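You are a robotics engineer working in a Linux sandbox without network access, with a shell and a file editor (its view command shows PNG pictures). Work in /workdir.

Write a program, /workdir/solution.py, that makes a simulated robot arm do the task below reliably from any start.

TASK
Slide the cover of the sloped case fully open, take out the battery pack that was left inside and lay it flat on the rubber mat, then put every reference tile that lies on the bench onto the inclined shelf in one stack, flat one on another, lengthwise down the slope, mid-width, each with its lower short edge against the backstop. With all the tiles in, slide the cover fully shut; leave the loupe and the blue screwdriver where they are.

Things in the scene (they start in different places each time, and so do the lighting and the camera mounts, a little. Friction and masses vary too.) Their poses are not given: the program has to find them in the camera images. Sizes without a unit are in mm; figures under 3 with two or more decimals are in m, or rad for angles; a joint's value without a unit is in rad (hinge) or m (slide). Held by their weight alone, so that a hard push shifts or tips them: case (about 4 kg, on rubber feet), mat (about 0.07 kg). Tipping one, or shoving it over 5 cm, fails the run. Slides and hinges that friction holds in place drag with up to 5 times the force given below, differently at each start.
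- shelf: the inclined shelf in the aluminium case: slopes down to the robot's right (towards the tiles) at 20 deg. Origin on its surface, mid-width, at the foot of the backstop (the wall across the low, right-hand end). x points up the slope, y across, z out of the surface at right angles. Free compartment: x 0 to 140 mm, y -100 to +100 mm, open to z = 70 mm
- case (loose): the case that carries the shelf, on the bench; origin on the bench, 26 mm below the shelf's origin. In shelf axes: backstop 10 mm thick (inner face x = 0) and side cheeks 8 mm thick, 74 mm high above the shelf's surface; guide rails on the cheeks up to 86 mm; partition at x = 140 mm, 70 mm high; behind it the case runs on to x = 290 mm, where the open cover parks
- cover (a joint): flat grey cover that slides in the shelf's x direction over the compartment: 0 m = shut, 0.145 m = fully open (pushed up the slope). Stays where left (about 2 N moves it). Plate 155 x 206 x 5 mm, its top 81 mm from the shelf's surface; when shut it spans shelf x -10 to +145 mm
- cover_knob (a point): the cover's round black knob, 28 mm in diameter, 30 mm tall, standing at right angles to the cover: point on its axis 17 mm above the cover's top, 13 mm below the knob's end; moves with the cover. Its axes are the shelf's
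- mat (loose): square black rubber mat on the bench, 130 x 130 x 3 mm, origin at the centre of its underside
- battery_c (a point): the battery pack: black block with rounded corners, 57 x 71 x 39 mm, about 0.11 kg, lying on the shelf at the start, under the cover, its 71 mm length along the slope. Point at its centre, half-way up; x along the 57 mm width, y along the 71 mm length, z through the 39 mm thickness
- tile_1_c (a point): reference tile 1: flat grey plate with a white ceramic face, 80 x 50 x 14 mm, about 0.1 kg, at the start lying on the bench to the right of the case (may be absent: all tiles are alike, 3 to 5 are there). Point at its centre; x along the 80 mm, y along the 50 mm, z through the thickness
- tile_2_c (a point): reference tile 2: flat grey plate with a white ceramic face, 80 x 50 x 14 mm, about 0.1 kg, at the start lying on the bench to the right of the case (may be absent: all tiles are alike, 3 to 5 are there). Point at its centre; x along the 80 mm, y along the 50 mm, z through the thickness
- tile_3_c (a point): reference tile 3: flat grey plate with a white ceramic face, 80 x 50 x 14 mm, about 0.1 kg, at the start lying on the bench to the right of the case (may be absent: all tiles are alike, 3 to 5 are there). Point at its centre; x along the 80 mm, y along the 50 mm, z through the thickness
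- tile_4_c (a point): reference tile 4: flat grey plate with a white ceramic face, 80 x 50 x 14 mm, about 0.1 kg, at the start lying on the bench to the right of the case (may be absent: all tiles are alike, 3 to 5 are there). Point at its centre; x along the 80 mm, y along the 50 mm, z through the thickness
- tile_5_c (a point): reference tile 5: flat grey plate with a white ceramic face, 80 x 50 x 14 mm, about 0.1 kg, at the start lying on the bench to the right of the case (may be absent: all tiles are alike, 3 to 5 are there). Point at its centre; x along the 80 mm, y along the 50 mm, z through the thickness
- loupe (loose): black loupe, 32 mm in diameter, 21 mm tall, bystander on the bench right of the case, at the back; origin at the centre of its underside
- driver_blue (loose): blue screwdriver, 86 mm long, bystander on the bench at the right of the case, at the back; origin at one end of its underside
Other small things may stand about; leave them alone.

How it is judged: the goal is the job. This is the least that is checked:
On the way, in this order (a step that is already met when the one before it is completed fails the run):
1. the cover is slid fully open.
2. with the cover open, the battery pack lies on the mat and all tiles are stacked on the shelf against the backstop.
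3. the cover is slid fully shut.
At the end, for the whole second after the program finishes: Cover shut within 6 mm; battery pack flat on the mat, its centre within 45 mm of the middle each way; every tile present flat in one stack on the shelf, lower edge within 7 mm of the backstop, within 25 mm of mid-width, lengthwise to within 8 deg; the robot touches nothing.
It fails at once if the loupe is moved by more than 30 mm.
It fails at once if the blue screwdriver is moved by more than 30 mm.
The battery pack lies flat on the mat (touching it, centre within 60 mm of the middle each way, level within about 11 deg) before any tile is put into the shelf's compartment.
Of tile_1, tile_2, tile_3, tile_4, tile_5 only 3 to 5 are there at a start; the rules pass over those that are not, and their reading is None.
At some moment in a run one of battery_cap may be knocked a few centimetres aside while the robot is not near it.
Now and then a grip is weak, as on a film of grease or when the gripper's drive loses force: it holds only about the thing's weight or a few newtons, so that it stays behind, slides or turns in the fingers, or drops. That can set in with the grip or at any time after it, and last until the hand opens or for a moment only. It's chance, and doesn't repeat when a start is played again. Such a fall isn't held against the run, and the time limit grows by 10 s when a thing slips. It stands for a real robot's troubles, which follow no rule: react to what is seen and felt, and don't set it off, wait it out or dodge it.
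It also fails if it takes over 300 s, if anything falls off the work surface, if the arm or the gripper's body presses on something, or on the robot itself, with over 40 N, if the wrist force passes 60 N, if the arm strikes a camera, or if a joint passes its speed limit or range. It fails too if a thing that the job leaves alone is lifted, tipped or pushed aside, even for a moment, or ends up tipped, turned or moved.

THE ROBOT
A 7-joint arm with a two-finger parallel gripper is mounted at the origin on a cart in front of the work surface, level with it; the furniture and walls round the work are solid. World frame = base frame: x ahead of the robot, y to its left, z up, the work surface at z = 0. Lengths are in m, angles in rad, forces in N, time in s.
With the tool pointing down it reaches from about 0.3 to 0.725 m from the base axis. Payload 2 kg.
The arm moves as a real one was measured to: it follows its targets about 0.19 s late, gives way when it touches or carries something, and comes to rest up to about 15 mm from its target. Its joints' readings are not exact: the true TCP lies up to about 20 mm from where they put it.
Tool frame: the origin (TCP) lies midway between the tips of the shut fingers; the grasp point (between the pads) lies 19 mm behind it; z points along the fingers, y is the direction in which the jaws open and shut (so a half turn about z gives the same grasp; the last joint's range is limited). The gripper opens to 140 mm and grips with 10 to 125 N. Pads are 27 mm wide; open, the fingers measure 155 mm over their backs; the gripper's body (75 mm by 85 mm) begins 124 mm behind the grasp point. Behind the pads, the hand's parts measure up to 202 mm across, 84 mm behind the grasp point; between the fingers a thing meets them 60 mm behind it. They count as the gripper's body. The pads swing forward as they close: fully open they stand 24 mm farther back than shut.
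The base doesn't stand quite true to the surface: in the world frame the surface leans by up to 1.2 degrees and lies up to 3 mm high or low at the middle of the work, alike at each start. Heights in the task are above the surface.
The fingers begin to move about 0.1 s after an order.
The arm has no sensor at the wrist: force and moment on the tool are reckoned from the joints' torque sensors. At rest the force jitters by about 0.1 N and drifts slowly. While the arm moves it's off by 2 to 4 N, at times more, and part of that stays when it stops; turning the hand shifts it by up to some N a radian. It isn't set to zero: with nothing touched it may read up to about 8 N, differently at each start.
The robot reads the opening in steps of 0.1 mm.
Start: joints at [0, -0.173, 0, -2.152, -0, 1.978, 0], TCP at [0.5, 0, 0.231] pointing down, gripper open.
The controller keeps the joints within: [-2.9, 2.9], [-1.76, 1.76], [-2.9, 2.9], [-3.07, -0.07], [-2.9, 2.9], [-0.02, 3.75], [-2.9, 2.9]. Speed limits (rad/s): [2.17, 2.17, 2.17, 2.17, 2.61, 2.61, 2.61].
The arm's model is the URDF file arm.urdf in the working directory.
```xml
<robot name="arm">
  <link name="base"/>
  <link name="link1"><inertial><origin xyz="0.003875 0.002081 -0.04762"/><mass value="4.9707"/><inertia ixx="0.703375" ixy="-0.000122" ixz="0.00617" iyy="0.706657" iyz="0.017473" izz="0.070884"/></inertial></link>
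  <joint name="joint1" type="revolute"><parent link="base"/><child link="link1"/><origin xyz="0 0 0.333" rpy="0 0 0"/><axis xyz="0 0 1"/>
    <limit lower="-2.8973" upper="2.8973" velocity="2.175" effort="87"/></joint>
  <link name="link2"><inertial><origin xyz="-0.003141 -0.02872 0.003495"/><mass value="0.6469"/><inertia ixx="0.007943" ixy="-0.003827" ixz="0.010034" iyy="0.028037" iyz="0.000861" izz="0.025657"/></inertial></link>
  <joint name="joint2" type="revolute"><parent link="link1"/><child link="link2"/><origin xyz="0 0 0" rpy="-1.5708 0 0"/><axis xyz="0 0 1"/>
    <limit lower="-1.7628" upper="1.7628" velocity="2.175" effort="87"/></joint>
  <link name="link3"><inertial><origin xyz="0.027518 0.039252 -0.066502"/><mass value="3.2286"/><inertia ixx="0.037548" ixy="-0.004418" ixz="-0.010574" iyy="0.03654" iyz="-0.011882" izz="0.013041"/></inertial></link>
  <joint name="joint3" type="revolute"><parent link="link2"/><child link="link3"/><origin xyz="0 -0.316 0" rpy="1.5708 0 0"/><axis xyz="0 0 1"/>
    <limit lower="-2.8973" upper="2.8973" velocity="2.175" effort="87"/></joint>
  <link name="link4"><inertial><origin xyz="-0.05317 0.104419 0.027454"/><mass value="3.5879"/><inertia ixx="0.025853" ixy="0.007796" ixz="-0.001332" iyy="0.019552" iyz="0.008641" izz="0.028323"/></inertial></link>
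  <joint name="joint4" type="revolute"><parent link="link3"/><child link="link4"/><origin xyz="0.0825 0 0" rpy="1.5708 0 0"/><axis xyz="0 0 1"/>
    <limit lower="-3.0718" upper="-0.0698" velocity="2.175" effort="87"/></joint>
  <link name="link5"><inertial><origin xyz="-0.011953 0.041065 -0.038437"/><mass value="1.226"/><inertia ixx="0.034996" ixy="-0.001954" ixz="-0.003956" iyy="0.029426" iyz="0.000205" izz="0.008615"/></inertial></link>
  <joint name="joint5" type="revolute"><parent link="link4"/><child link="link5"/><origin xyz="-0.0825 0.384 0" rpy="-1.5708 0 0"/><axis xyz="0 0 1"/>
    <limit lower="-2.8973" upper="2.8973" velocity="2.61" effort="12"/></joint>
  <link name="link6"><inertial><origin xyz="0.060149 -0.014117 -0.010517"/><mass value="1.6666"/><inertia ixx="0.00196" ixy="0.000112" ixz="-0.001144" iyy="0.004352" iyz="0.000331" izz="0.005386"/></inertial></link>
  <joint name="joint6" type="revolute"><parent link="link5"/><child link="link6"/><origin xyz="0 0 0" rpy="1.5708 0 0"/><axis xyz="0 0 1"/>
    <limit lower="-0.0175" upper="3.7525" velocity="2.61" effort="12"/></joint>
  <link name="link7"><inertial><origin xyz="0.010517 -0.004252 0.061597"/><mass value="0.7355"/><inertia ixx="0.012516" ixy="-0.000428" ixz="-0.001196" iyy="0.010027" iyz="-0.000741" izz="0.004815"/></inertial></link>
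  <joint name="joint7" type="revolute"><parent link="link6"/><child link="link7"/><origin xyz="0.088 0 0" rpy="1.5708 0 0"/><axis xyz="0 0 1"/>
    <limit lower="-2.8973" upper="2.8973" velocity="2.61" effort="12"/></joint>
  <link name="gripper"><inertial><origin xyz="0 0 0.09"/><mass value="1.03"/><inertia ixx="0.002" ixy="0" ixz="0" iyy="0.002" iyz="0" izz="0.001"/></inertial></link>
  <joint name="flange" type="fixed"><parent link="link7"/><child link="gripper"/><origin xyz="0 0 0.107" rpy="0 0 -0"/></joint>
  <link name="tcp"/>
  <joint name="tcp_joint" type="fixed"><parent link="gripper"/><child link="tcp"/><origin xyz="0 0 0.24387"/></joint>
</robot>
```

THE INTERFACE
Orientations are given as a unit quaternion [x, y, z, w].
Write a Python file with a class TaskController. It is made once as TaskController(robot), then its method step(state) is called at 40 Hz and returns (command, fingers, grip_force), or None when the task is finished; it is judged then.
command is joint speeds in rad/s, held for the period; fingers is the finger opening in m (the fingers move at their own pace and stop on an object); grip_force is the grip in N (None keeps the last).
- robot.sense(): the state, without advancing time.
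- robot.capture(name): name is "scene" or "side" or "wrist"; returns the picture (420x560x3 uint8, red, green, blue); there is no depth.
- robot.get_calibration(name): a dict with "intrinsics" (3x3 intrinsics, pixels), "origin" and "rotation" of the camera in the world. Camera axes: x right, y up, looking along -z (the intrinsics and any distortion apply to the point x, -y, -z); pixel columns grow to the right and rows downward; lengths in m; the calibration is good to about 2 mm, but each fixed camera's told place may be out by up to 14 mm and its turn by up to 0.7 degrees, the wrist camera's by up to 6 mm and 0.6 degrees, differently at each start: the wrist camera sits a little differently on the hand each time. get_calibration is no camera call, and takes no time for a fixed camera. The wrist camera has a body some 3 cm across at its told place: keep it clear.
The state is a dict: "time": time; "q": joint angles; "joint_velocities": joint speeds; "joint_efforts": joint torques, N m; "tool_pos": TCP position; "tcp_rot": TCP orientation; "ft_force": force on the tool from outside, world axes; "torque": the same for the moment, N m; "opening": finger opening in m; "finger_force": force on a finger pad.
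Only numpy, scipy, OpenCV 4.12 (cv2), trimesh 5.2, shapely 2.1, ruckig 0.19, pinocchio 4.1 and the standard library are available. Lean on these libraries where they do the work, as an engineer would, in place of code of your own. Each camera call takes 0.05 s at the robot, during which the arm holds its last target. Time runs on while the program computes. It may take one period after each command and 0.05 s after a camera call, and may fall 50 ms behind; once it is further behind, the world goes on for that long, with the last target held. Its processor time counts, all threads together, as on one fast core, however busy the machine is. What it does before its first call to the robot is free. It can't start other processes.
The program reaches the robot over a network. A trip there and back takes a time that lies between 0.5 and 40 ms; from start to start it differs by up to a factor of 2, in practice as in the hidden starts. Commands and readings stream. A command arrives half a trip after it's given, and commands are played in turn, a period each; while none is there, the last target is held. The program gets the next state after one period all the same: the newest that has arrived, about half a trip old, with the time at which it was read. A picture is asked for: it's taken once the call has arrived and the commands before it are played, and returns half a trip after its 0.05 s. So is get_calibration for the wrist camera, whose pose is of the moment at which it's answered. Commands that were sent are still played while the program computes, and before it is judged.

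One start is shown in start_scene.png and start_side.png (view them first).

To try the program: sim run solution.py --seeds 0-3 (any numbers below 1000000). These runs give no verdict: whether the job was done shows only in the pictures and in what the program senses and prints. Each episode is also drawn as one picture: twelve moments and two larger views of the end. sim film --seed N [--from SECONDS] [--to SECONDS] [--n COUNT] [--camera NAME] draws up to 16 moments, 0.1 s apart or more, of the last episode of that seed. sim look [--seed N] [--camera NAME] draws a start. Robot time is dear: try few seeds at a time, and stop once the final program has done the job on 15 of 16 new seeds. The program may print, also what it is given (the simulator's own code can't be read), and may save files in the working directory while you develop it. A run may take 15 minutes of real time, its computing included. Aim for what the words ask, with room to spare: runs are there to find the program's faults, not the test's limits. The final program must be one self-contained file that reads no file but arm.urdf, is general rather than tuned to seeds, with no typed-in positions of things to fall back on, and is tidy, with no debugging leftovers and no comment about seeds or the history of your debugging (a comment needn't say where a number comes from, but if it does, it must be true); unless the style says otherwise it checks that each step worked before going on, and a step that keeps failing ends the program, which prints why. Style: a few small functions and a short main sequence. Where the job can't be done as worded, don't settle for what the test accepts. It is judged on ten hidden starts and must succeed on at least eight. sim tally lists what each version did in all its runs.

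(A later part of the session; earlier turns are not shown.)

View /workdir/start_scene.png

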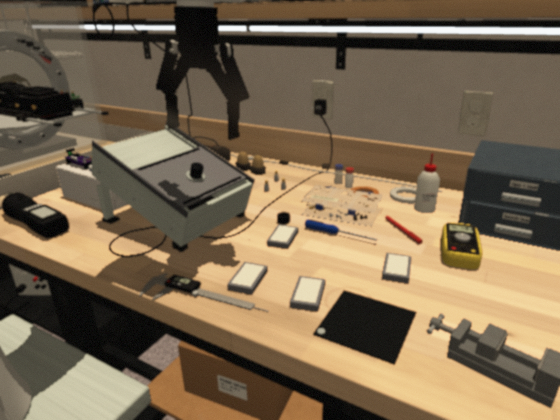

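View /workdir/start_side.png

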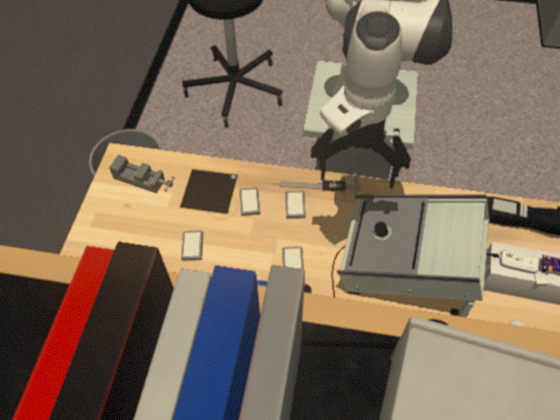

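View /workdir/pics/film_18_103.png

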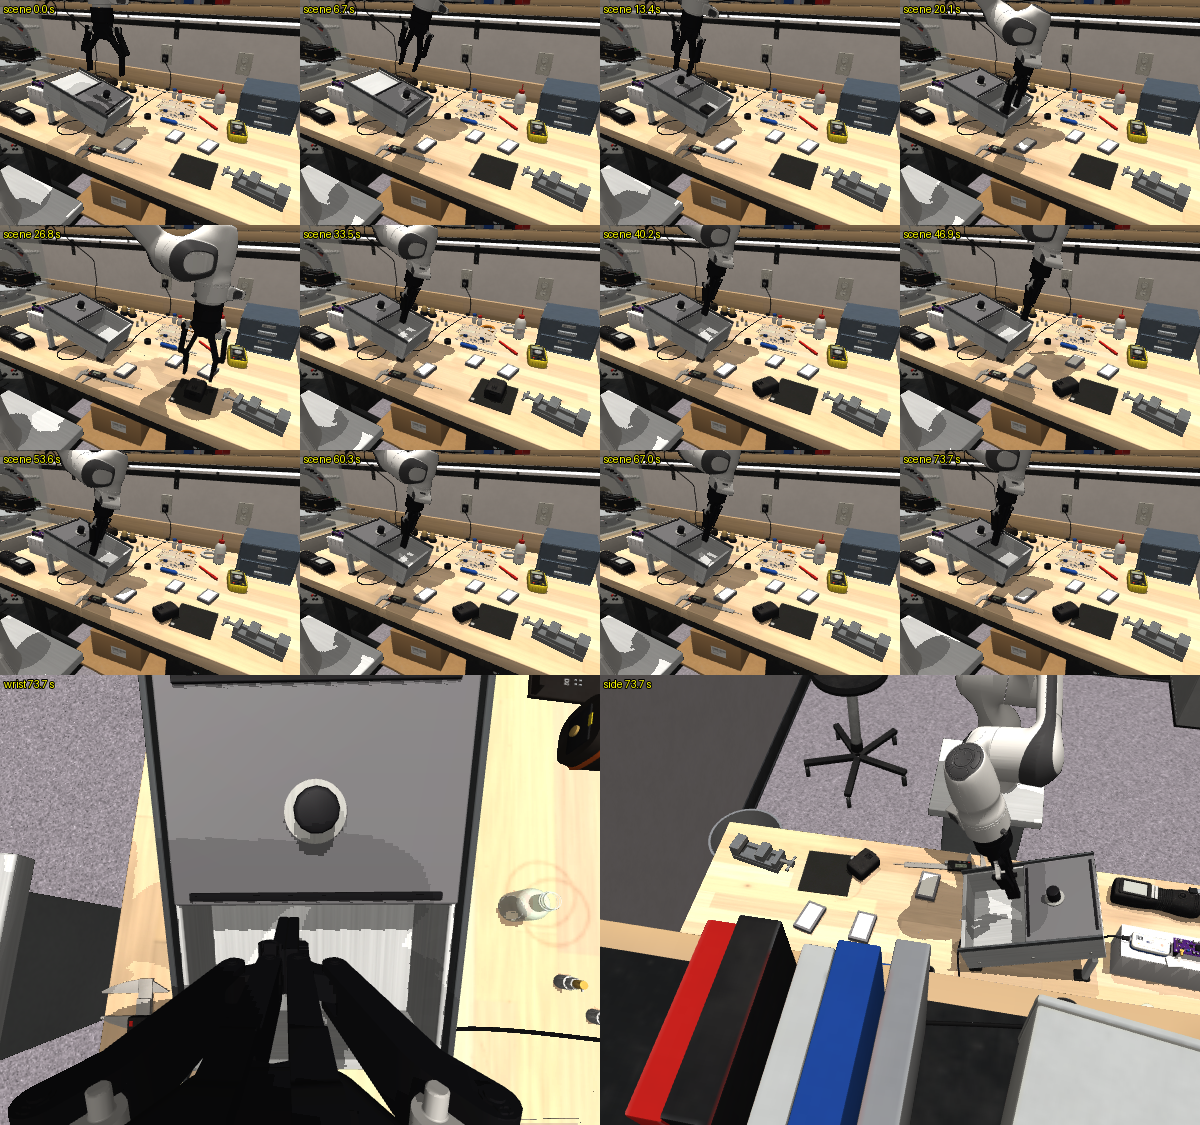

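```bash
cd /workdir; python - <<'E'
s=open('solution.py').read()
def rep(a,b):
    global s
    assert a in s,a
    s=s.replace(a,b)
a=s.index('def unload_battery'); b=s.index('        T = inv(shelf) @ battery')
s=s[:a]+'''def battery_in(view, plane, span, on_mat=False):
    """The battery's pose, or None. If its slots do not show, its outline alone has to do."""
    outline = (BATTERY_OUTLINE, (0.06, 0.06), 0.6) if on_mat else (BATTERY_OUTLINE, span, 0.8)
    for model, area, least in ((BATTERY_EDGES, span, 0.5), outline):
        if found := view.find(model, plane, area, yaws(0, 354, 6), least, tries=20, height=0.001):
            return found[0][1]
    return None


def unload_battery(arm, shelf, mat):
    for _ in attempts("take the battery out", 6):
        view = yield from arm.look(over_compartment(shelf), shots=8)
        battery = battery_in(view, shelf @ pose(0.07), SHELF_SPAN)
        if battery is None:
            return
'''+s[b:]
a=s.index('        upside_down ='); b=s.index('    raise Failure("cannot see the battery")')
s=s[:a]+'''        battery = battery_in(view, spot, (0.12, 0.12), on_mat=part == 0)
        if battery is not None:
            return battery, mat
'''+s[b:]
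rep('''model, turns, tilt in ((TILE_EDGES, flat, 0.05), (PLATE_EDGES, flat, 0.05),
                               (TILE_EDGES, leaning, 0.3))''','''model, turns, tilt, least in ((TILE_EDGES, flat, 0.05, 0.64),
                                      (PLATE_EDGES, flat, 0.05, 0.78),
                                      (TILE_EDGES, leaning, 0.3, 0.64))''')
rep("turns, 0.64, tilt","turns, least, tilt")
rep('''        if offset < 0.028:
            return
        print(f"The battery lies {offset * 1000:.0f} mm from the mat's middle.")
''','''        print(f"The battery lies {offset * 1000:.0f} mm from the mat's middle.")
        if offset < 0.028:
            return
''')
open('solution.py','w').write(s)
E
cat > t.py <<'E'
import pickle
from solution import *
from viz import *
for f in (183310,183343,183530,183752,195154,196093,200488,201275):
  R=pickle.load(open(f'd/r{f}.pk','rb'))
  for i in range(4,8):
    p,K,c,t,fs=R['views'][i]
    if len(fs[0][0])!=64 or fs[0][2][1]!=SHELF_SPAN: continue
    V=View([p[1][...,None]]*4,K,c); pl=fs[0][2][0]
    print(f,i,*[[f'{s:.2f} {fmt(inv(pl)@T)[[0,1,5]]}' for s,T in V.find(m,pl,SHELF_SPAN,yaws(0,354,6),.3,20,height=.001)[:2]] for m in (BATTERY_EDGES,BATTERY_OUTLINE)])
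E
OMP_NUM_THREADS=1 python t.py; cat solution.py hooks.py > dev.py; sim run dev.py --seeds 103,105,106,107 | grep -v 'A tile lies [01]\.'
```

```text
183310 4 ['0.66 [-32.1  -9.2  -2.9]', '0.50 [  2.9 -11.1 177.7]'] ['0.84 [-32.8  -8.6  -2.1]', '0.59 [-41.4 -62.7  -1.4]']
183310 6 [] ['0.53 [-49.7 -74.2  90.2]', '0.50 [49.6 81.4 90. ]']
183343 4 ['0.73 [-32.9  -4.   -2.8]', '0.57 [  2.5  -5.9 177.1]'] ['0.88 [-33.1  -3.5  -2. ]', '0.50 [-42.5 -81.9   0.3]']
183343 6 ['0.36 [  40.4  -35.9 -179.8]'] ['0.53 [  5.9 -82.5  89.5]', '0.50 [ 41.2 -10.7  -0.1]']
183530 4 ['0.68 [-31.8  -6.3  -2.9]', '0.50 [   4.9   -6.9 -179.1]'] ['0.88 [-31.7  -5.6  -1.9]', '0.50 [ 50.4 -72.7  90.2]']
183530 6 [] ['0.50 [ 49.5 -81.2  90.1]', '0.50 [49.7 82.8 90. ]']
183752 4 ['0.50 [-31.4  -2.7  -2.7]'] ['0.88 [-31.5  -2.2  -1.9]', '0.53 [-49.1 -74.3  90.2]']
183752 6 [] ['0.50 [-42.3 -81.6   0.1]', '0.50 [ 42.1 -81.2   0.1]']
195154 4 ['0.72 [-34.1  39.3  -1.7]', '0.51 [  4.1  36.2 175.6]'] ['0.81 [-34.4  39.1  -2.3]', '0.59 [ 49.8 -72.2  90.1]']
195154 5 [] ['0.59 [48.7 83.3 90. ]', '0.56 [ 48.9 -81.1  90.2]']
196093 4 ['0.70 [-33.1   4.8  -2.7]', '0.47 [  8.5   2.8 177. ]'] ['0.88 [-32.4   5.2  -1.7]', '0.53 [-49.5 -73.3  90.4]']
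196093 5 [] ['0.53 [-50.1 -73.1  90.3]', '0.50 [ 42.4 -80.2   0.1]']
200488 4 ['0.73 [-34.1  39.3  -1.8]', '0.53 [  4.4  37.8 179.1]'] ['0.81 [-34.4  39.2  -2.4]', '0.59 [49.5 83.5 90. ]']
200488 5 ['0.70 [-34.1  -1.6  -3.9]', '0.54 [  4.2  -3.3 179. ]'] ['0.84 [-34.5  -1.4  -2. ]', '0.59 [ 49.5 -72.2  90.1]']
200488 6 [] ['0.62 [48.7 83.4 90. ]', '0.59 [ 49.  -72.2  90.1]']
201275 4 ['0.69 [-32.6  -1.8  -3. ]', '0.43 [  1.2  -3.9 176.7]'] ['0.88 [-33.   -1.3  -1.8]', '0.53 [-50.2  61.1  89.1]']
201275 5 [] ['0.50 [ 49.1 -72.7  90.2]', '0.50 [-42.7 -80.6   0.2]']
seed 103: ran (77.48 s, 4.83 s of it while the program computed)
  peaks (forces smoothed over 0.04 s; joint_speed as a share of its limit): {'wrist_N': 13.38, 'joint_speed': 0.5}
  printed:
    The cover is 14.3 mm open.
    The cover is 145.1 mm open.
    Stopped: could not take the battery out.
    d/r206072.pk
seed 105: ran (144.14 s, 14.28 s of it while the program computed)
  peaks (forces smoothed over 0.04 s; joint_speed as a share of its limit): {'wrist_N': 12.19, 'joint_speed': 0.51}
  printed:
    The cover is 12.0 mm open.
    The cover is 144.9 mm open.
    The battery lies 3 mm from the mat's middle.
    Tiles stacked: 0; to go: 3.
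    The battery lies 52 mm from the mat's middle.
    The battery lies 3 mm from the mat's middle.
    Tiles stacked: 1; to go: 2.
    The battery lies 3 mm from the mat's middle.
    Tiles stacked: 2; to go: 1.
    The battery lies 3 mm from the mat's middle.
    Tiles stacked: 3; to go: 0.
    The cover is 144.5 mm open.
    The cover is -0.6 mm open.
    The battery lies 3 mm from the mat's middle.
    Finished.
    d/r206718.pk
seed 106: ran (147.05 s, 14.01 s of it while the program computed)
  peaks (forces smoothed over 0.04 s; joint_speed as a share of its limit): {'wrist_N': 13.88, 'joint_speed': 0.5}
  printed:
    The cover is 4.4 mm open.
    The cover is 145.0 mm open.
    The battery lies 2 mm from the mat's middle.
    Tiles stacked: 0; to go: 3.
    The battery lies 43 mm from the mat's middle.
    The battery lies 2 mm from the mat's middle.
    A tile lies 2.0 mm from the backstop, 1.1 mm from mid-width, 2 mm up, turned -0.1 deg.
    Tiles stacked: 1; to go: 2.
    The battery lies 2 mm from the mat's middle.
    Tiles stacked: 2; to go: 1.
    The battery lies 2 mm from the mat's middle.
    A tile lies 2.0 mm from the backstop, 2.2 mm from mid-width, 29 mm up, turned -0.8 deg.
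    Tiles stacked: 3; to go: 0.
    The cover is 145.3 mm open.
    The cover is 0.6 mm open.
    The battery lies 2 mm from the mat's middle.
    Finished.
    d/r206765.pk
seed 107: ran (243.62 s, 29.92 s of it while the program computed)
  peaks (forces smoothed over 0.04 s; joint_speed as a share of its limit): {'wrist_N': 13.94, 'joint_speed': 0.51}
  printed:
    The cover is 2.9 mm open.
    The cover is 144.9 mm open.
    The battery lies 45 mm from the mat's middle.
    The battery lies 3 mm from the mat's middle.
    Tiles stacked: 0; to go: 5.
    The battery lies 3 mm from the mat's middle.
    Tiles stacked: 1; to go: 4.
    The battery lies 3 mm from the mat's middle.
    Tiles stacked: 2; to go: 3.
    The grip failed.
    The battery lies 3 mm from the mat's middle.
    Tiles stacked: 2; to go: 3.
    The grip failed.
    The battery lies 3 mm from the mat's middle.
    Tiles stacked: 2; to go: 3.
    The grip failed.
    The battery lies 3 mm from the mat's middle.
    Tiles stacked: 2; to go: 3.
    The grip failed.
    The battery lies 3 mm from the mat's middle.
    Tiles stacked: 2; to go: 3.
    The grip failed.
    The battery lies 3 mm from the mat's middle.
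    Tiles stacked: 2; to go: 3.
    The grip failed.
    The battery lies 3 mm from the mat's middle.
    Tiles stacked: 2; to go: 3.
    The grip failed.
    The battery lies 3 mm from the mat's middle.
    Tiles stacked: 2; to go: 3.
    The grip failed.
    The battery lies 3 mm from the mat's middle.
    Tiles stacked: 2; to go: 3.
    The grip failed.
    Stopped: could not stack the tiles.
    d/r207660.pk
seed 103 drawn, picture: /workdir/pics/film_22_103.png
seed 105 drawn, picture: /workdir/pics/film_22_105.png
seed 106 drawn, picture: /workdir/pics/film_22_106.png
seed 107 drawn, picture: /workdir/pics/film_22_107.png
4 run
```

```bash
cd /workdir; sed -i 's/from p1/from solution/' show.py marg.py; python show.py d/r206072.pk | sed -n 10,24p | cut -c1-200; python show.py d/r206072.pk '[5,6]' b.png;  python show.py d/r207660.pk | grep -v 'find[0-9]* $' | awk '$1>90 && $1<132' | cut -c1-180; python show.py d/r207660.pk '[22,23,26,27]'
```

View /workdir/b.png

View /workdir/a.png

```text
15.2 v3 measure_case find68 0.97 [540.5  -5.8  37.7  -1.1 -19.9  95.1]; 0.68 [537.8  25.   49.3  -1.1 -19.9  95.1]
17.8 v4 battery_in find98 0.69 [537.6  29.   49.8  -0.  -19.4  92. ]
21.0    touch8 False [536.9  22.2  68.2  -0.   19.9 -88.2] left [ 0.9  0.5 -1. ] dF [-0.  -1.1 -0.5] op 75.0 ff 0
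26.5    touch6 True [ 425.4 -395.9   32.6    0.1   -0.2    1.5] left [ -0.2  -1.4 -33.5] dF [-1.1  0.   8.2] op 52.7 ff 42
30.4 v5 battery_in find98 
30.4 v5 battery_in find64 0.88 [ 603.8  111.4   79.5  -19.6    1.3 -175.3]
33.3    touch8 False [589.2  92.  126.3   0.9  19.9 -85.1] left [0.5 0.8 0.9] dF [-0.2  2.5  1.2] op 0.0 ff 0
35.0    touch6 False [589.2 100.2 104.5   1.   19.9 -85.1] left [ 0.3  1.1 -0.8] dF [ 0.3 -2.  -0.3] op 0.0 ff 0
37.5    touch15 False [515.7  94.8  98.    0.7  19.8 -85.3] left [0.2 1.2 0.4] dF [-0.2  0.3 -0.8] op 0.0 ff 0
39.9 v6 battery_in find98 
39.9 v6 battery_in find64 0.91 [ 603.9  111.9   79.7  -19.7    1.4 -175.3]; 0.88 [ 449.3   98.6   76.9  -19.4    1.4 -175.4]
42.8    touch8 False [588.7  92.5 126.5   0.8  19.8 -85.1] left [1.  0.8 0.9] dF [-0.2 -0.9  0.1] op 0.0 ff 0
44.5    touch6 False [588.6 101.1 104.8   0.9  19.8 -85.1] left [ 0.9  0.8 -0.9] dF [0.3 0.  1.3] op 0.0 ff 0
47.0    touch15 False [514.7  96.   98.4   0.5  19.7 -85.3] left [0.6 0.8 0.3] dF [ 1.8 -0.1 -2.5] op 0.0 ff 0
49.3 v7 battery_in find98 
90.4 v18 tile_in_hand find64 0.83 [543.8  43.6 150.9  -0.7  18.6 -86.9]; 0.50 [544.3  70.7 164.6   8.2  16.9 -86.6]
92.0    touch8 False [543.9  45.2  76.6   0.4  19.6 -86.8] left [0.8 0.7 0.7] dF [ 0.7 -0.  -0.2] op 47.2 ff 47
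93.0    touch5 True [544.3  39.7  75.3   0.7  19.7 -86.5] left [  1.7 -16.5  -6.1] dF [-2.3  4.7  1.7] op 47.2 ff 47
94.0    touch7 True [543.7  42.7  68.    0.7  20.1 -86.4] left [  0.7  -2.3 -12.6] dF [ 0.4 -3.2  7.2] op 47.2 ff 48
96.8 v19 stack_tiles find152 0.45 [547.3   4.9  37.7  -0.6 -19.6  93.3]
99.6 v20 find_battery find64 1.00 [ 414.  -399.1    7.4   -0.3   -0.     4.5]
99.6 v20 battery_in find98 0.77 [ 410.9 -401.2   11.5    0.3    0.   -87.6]; 0.55 [ 413.2 -437.4   11.3   -0.2   -0.1   95. ]
103.1 v19 count_tiles find64 1.00 [543.3  39.   65.7  -0.5 -19.6  93.3]
103.1 v19 count_tiles find64 1.00 [543.3  39.   65.9  -0.5 -19.7  93.3]
103.1 v21 count_tiles find64 0.96 [ 418.  -276.9   12.    -0.2   -0.8   -9.2]; 0.96 [ 584.5 -264.2   14.    -0.2    1.6   14.1]; 0.92 [ 571.5 -395.6   14.5    0.2    0.7  -13.8]
106.3 v22 pick_tile find64 0.85 [ 581.6 -259.7   23.9   -0.    -2.7   15. ]
108.0    touch8 False [ 581.1 -258.6   24.3    0.2    0.    14.8] left [ 0.4 -1.2 -0.4] dF [-0.3  0.4  1.3] op 68.1 ff 0
112.8 v23 stack_tiles find152 0.44 [547.4   4.9  37.8  -0.6 -19.6  93.3]
115.8 v24 find_battery find64 1.00 [ 414.  -399.1    7.3   -0.2    0.     4.4]; 0.56 [ 375.4 -402.2    7.1   -0.1   -0.2    4.4]
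115.8 v24 battery_in find98 0.78 [ 410.9 -400.9   11.5    0.3    0.   -87.6]; 0.55 [ 412.9 -437.2   11.3   -0.2   -0.2   94. ]
119.3 v23 count_tiles find64 1.00 [543.4  39.   65.6  -0.4 -19.5  93.2]
119.3 v23 count_tiles find64 1.00 [543.4  39.   65.8  -0.4 -19.6  93.2]
119.3 v23 count_tiles find64 0.85 [544.2  34.2  77.4  -1.3 -18.4  92.7]
119.3 v25 count_tiles find64 0.96 [ 584.5 -264.2   13.9   -0.2    1.6   14.2]; 0.94 [ 418.  -276.9   11.7   -0.2   -0.9   -9.2]; 0.92 [ 571.4 -395.6   14.7    0.3    0.8  -13.8]
122.5 v26 pick_tile find64 1.00 [ 586.2 -259.1   11.9   -0.9    2.    14.6]
124.3    touch8 False [ 586.  -258.    16.5    0.2    0.    14.7] left [ 0.3 -1.  -0.7] dF [-1.1  0.6  1.6] op 68.1 ff 0
125.5    touch6 True [ 586.2 -258.7    4.2    0.1    0.    14.7] left [  0.   -0.4 -13.3] dF [-0.1  1.8  6. ] op 68.1 ff 3
131.1 v27 stack_tiles find152 0.45 [547.4   5.   37.8  -0.6 -19.6  93.3]
```

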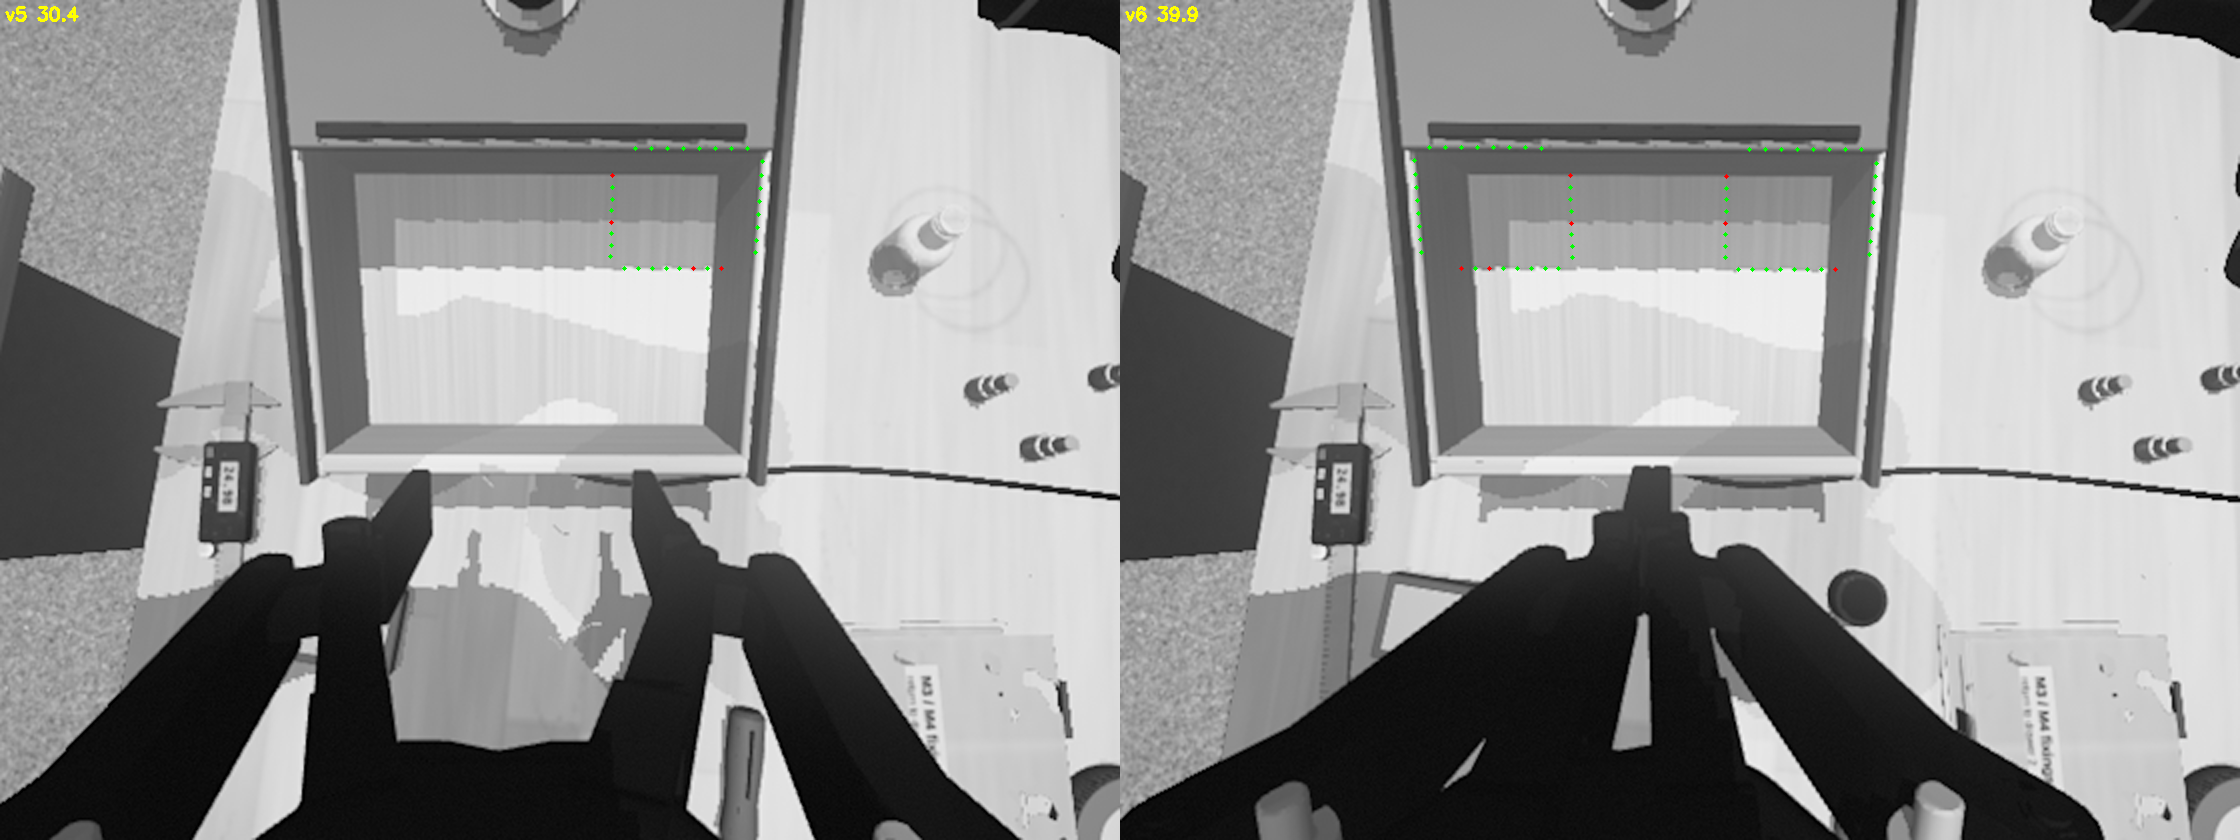

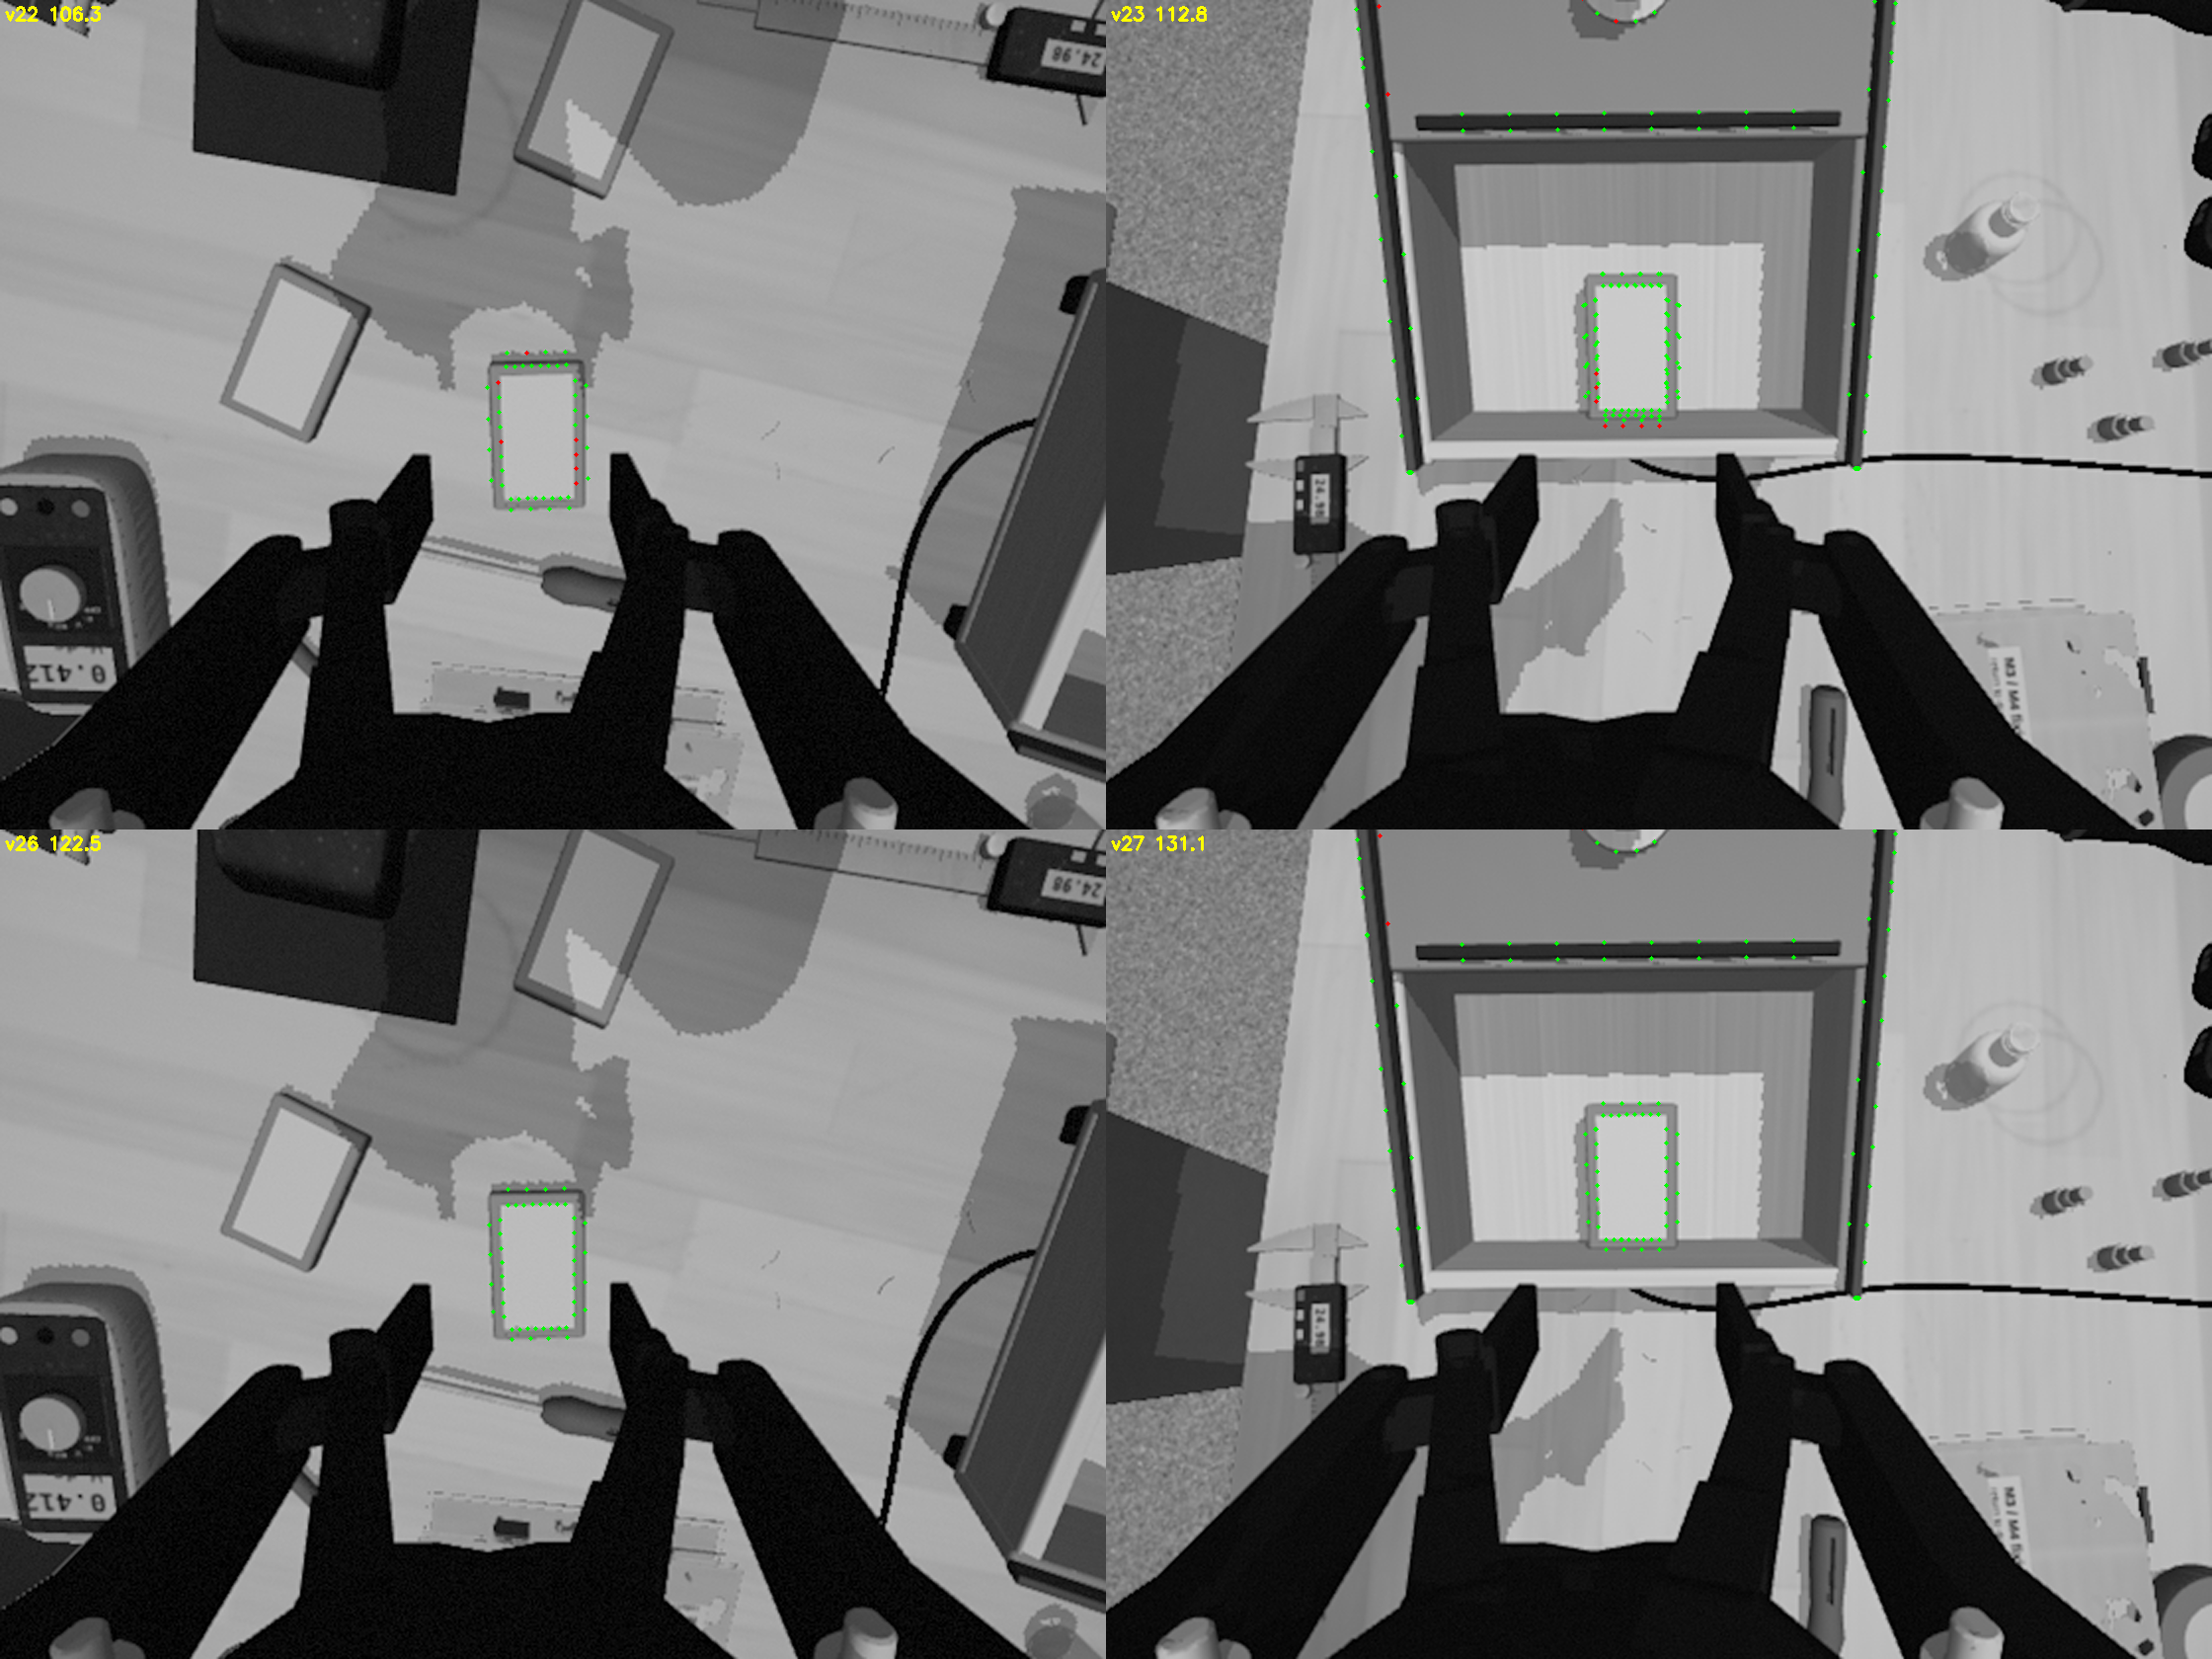

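```bash
cd /workdir; python show.py d/r207660.pk | grep -E 'pick_tile' | cut -c1-100; python - <<'E'
import pickle
R=pickle.load(open('d/r207660.pk','rb'))
for s,q,o in R['log'][::4]:
    if 125.4<s['time']<127.8: print(round(s['time'],2),(s['tool_pos']*1000).round(1),round(s['opening']*1000,1),round(s['finger_force']))
s=open('solution.py').read()
def rep(a,b):
    global s
    assert a in s,a
    s=s.replace(a,b)
rep("> 0.85 else 0.003","> 0.97 else 0.003")
rep("turns, 0.8, 25,","turns, 0.8, 40,")
rep("tries=6","tries=10")
rep('''    def match(self''','''    def is_black(self, T, height):
        """Whether the picture is dark at that height above the origin of T."""
        pixel = self.project(np.array([[(0, 0, height)] * 3]), T)[0][0]
        return cv2.getRectSubPix(self.grey, (21, 21), pixel).mean() < 0.4 * np.median(self.grey)

    def match(self''')
rep('''        if found := view.find(model, plane, area, yaws(0, 354, 6), least, tries=20, height=0.001):
            return found[0][1]
''','''        for _, T in view.find(model, plane, area, yaws(0, 354, 6), least, tries=20, height=0.001):
            if model is BATTERY_EDGES or view.is_black(T, BATTERY[2]):
                return T
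''')
rep("if not touched and height < 0.009:","if not touched and (height < 0.009 or tilt_of(surface) < SLOPE / 2):  # not on the stack")
open('solution.py','w').write(s)
rep("abs(offset).argmin(1)], visible","choice], visible")
rep("        return pixel, normal, offset[np","        choice = ((abs(offset) + reach) / np.maximum(peak, 1e-6)).argmin(1)  # near and strong\n        return pixel, normal, offset[np")
rep("to the nearest picture edges","to the picture's edges")
open('sol2.py','w').write(s)
E
cat > reg.py <<'E'
import sys,pickle,glob,importlib
import solution,sol2
from solution import *
from viz import *
from multiprocessing import Pool
def one(f):
    R=pickle.load(open(f,'rb')); out=[f]
    for i,(p,K,c,t,fs) in enumerate(R['views']):
        if i==1 or i>32: continue
        Vs=[m.View([p[1][...,None]]*p[0],K,c) for m in (solution,sol2)]
        for j,(m,r,a,k) in enumerate(fs[:4]):
            if len(a[2])>70: continue
            if len(m)==98 and j==1:
                for V in Vs: V.erase(fs[0][1][0][1],MAT)
            a=list(a)
            if len(a)==5: a[4]=40
            rr=[V.find(m,*a,**k) for V in Vs]; n=None if len(a)==5 else 1
            if k.get('height')==.001 and len(a[2])>1 and r and i<9: out.append(f' v{i} m{len(m)} black {Vs[0].is_black(r[0][1],.039)}')
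            def same(x,y): return len(x[:n])==len(y[:n]) and all(min(norm(gap(T,U)[:3]) for _,U in y[:n])<.003 for _,T in x[:n])
            if not(same(r,rr[0]) and same(*rr)): out.append(f'\n v{i} m{len(m)} '+' | '.join(';'.join(f'{s:.2f}{np.int32(T[:3,3]*1000)}' for s,T in sorted(x[:n],key=lambda f:f[1][0,3]+3*f[1][1,3])) for x in (r,*rr)))
    return ''.join(out)
with Pool(4) as p: print('\n'.join(p.map(one,sys.argv[1:])))
E
time OMP_NUM_THREADS=1 python reg.py d/r19* d/r20*
```

```text
56.0 v10 pick_tile find64 0.98 [ 575.8 -130.9   12.4   -1.1    0.7   -1.5]
81.4 v16 pick_tile find64 1.00 [ 412.8 -149.9   11.4   -0.6    0.9   16.5]
106.3 v22 pick_tile find64 0.85 [ 581.6 -259.7   23.9   -0.    -2.7   15. ]
122.5 v26 pick_tile find64 1.00 [ 586.2 -259.1   11.9   -0.9    2.    14.6]
140.6 v30 pick_tile find64 0.94 [ 581.6 -260.4   23.1    0.4   -3.    14.6]
156.7 v34 pick_tile find64 0.94 [ 581.7 -260.3   23.1    0.8   -3.3   14.5]
173.1 v38 pick_tile find64 0.94 [ 581.7 -260.3   22.9    1.    -3.3   14.5]
189.4 v42 pick_tile find64 0.92 [ 581.8 -260.3   22.8    1.1   -3.3   14.5]
205.7 v46 pick_tile find64 0.96 [ 581.7 -260.3   22.9    1.    -3.3   14.4]
222.0 v50 pick_tile find64 0.94 [ 581.7 -260.3   23.1    0.7   -3.3   14.6]
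238.2 v54 pick_tile find64 0.94 [ 581.8 -260.3   22.8    0.9   -3.3   14.4]
125.43 [ 586.2 -258.7    4.2] 68.1 3
125.53 [ 586.2 -258.7    4.2] 68.1 4
125.63 [ 586.4 -258.8    4.6] 68.1 0
125.73 [ 586.6 -258.9    5. ] 68.1 0
125.83 [ 587.  -259.1    5.8] 68.1 0
125.93 [ 587.1 -259.2    7.3] 68.1 0
126.03 [ 586.9 -259.1    9.1] 68.1 0
126.13 [ 587.  -259.2    9.7] 58.1 0
126.23 [ 587.6 -259.4   11.2] 47.6 42
126.33 [ 587.3 -259.3   10.5] 47.6 42
126.43 [ 587.1 -259.2   10.1] 48.9 20
126.53 [ 587.4 -259.4   11.5] 49.2 15
126.63 [ 587.2 -259.4   17.2] 49.2 14
126.73 [ 587.5 -259.8   28.2] 34.0 0
126.83 [ 588.4 -260.5   42. ] 0.6 0
126.93 [ 588.7 -260.8   52.2] 0.0 0
127.03 [ 588.7 -260.7   54.3] 0.0 0
127.13 [ 586.7 -259.8   50.3] 22.4 0
127.23 [ 585.2 -259.1   46.3] 47.4 0
127.33 [ 585.2 -259.1   45.2] 67.6 0
127.43 [ 585.8 -259.3   45.4] 67.9 0
127.53 [ 585.8 -259.3   45.4] 67.9 0
127.63 [ 585.9 -259.4   45.6] 67.9 0
127.73 [ 586.1 -259.5   48.5] 67.9 0
d/r195154.pk
 v0 m84 0.51[551  40  43] | 0.63[549  40  45] | 0.68[552  40  47]
d/r196093.pk
 v0 m84 0.51[537  10  35] | 0.54[540  10  30] | 0.76[534  12  46] v8 m98 black True
d/r200488.pk
 v0 m84 0.51[551  40  43] | 0.63[549  40  45] | 0.68[552  40  47] v8 m98 black True
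 v28 m64 0.62[544  34  91] | 0.62[544  34  91] | 0.62[543  34  86]
 v29 m64 0.54[540  22 114] | 0.54[540  22 114] | 0.54[547  34 140]
d/r201275.pk
 v0 m84 0.55[556  27  41] | 0.55[556  27  41] | 0.55[558  27  43] v7 m98 black True
d/r206072.pk
 v0 m84 0.60[540  14  42] | 0.60[540  14  42] | 0.62[543  15  44] v4 m98 black False v5 m64 black False v6 m64 black False v7 m64 black False v8 m64 black False
d/r206718.pk
 v0 m84 0.56[545  46  43] | 0.56[545  46  43] | 0.60[548  46  45] v4 m98 black True v7 m98 black True
d/r206765.pk v4 m98 black True v7 m98 black True
d/r207660.pk
 v0 m84 0.65[545  12  37] | 0.65[545  12  37] | 0.65[548  12  39] v4 m98 black True v7 m98 black True v8 m98 black True
 v9 m64 0.94[ 571 -395   14];0.96[ 417 -277   11];0.94[ 584 -264   13];0.92[ 411 -157    8];0.96[ 572 -139   11] | 1.00[ 567 -391   29];0.98[ 417 -277   12];1.00[ 580 -264   29];0.98[ 412 -161   23];0.96[ 572 -139   11] | 0.94[ 571 -395   14];0.96[ 417 -277   11];0.96[ 584 -264   13];0.92[ 411 -157    8];0.96[ 572 -139   12]
 v15 m64 0.92[ 571 -395   14];0.98[ 417 -276   11];0.96[ 584 -264   13];0.92[ 411 -157    8] | 1.00[ 567 -391   28];0.98[ 417 -276   11];1.00[ 580 -264   28];0.96[ 412 -161   23] | 0.92[ 571 -395   14];0.98[ 417 -276   11];0.96[ 584 -264   13];0.94[ 411 -157    9]
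 v21 m64 0.92[ 571 -395   14];0.96[ 418 -276   11];0.96[ 584 -264   14] | 1.00[ 567 -391   28];0.96[ 418 -276   11];1.00[ 580 -264   28] | 0.92[ 571 -395   14];0.96[ 418 -276   11];0.96[ 584 -264   14]
 v22 m64 0.85[ 581 -259   23] | 1.00[ 586 -259   11] | 1.00[ 586 -259   11]
 v23 m64 0.85[544  34  77] | 1.00[543  38  66] | 1.00[543  38  66]
 v25 m64 0.92[ 571 -395   14];0.94[ 417 -276   11];0.96[ 584 -264   13] | 1.00[ 568 -391   28];0.94[ 417 -276   11];1.00[ 580 -264   28] | 0.92[ 571 -395   14];0.94[ 417 -276   11];1.00[ 580 -264   29]
 v29 m64 0.92[ 571 -395   14];0.94[ 417 -276   11];0.92[ 584 -264   13] | 1.00[ 568 -391   28];0.94[ 417 -276   11];1.00[ 580 -265   28] | 0.92[ 571 -395   14];0.94[ 417 -276   11];0.94[ 584 -264   13]
 v30 m64 0.94[ 581 -260   23] | 1.00[ 586 -259   11] | 1.00[ 586 -259   11]

real	1m4.054s
user	3m25.833s
sys	0m1.895s
```

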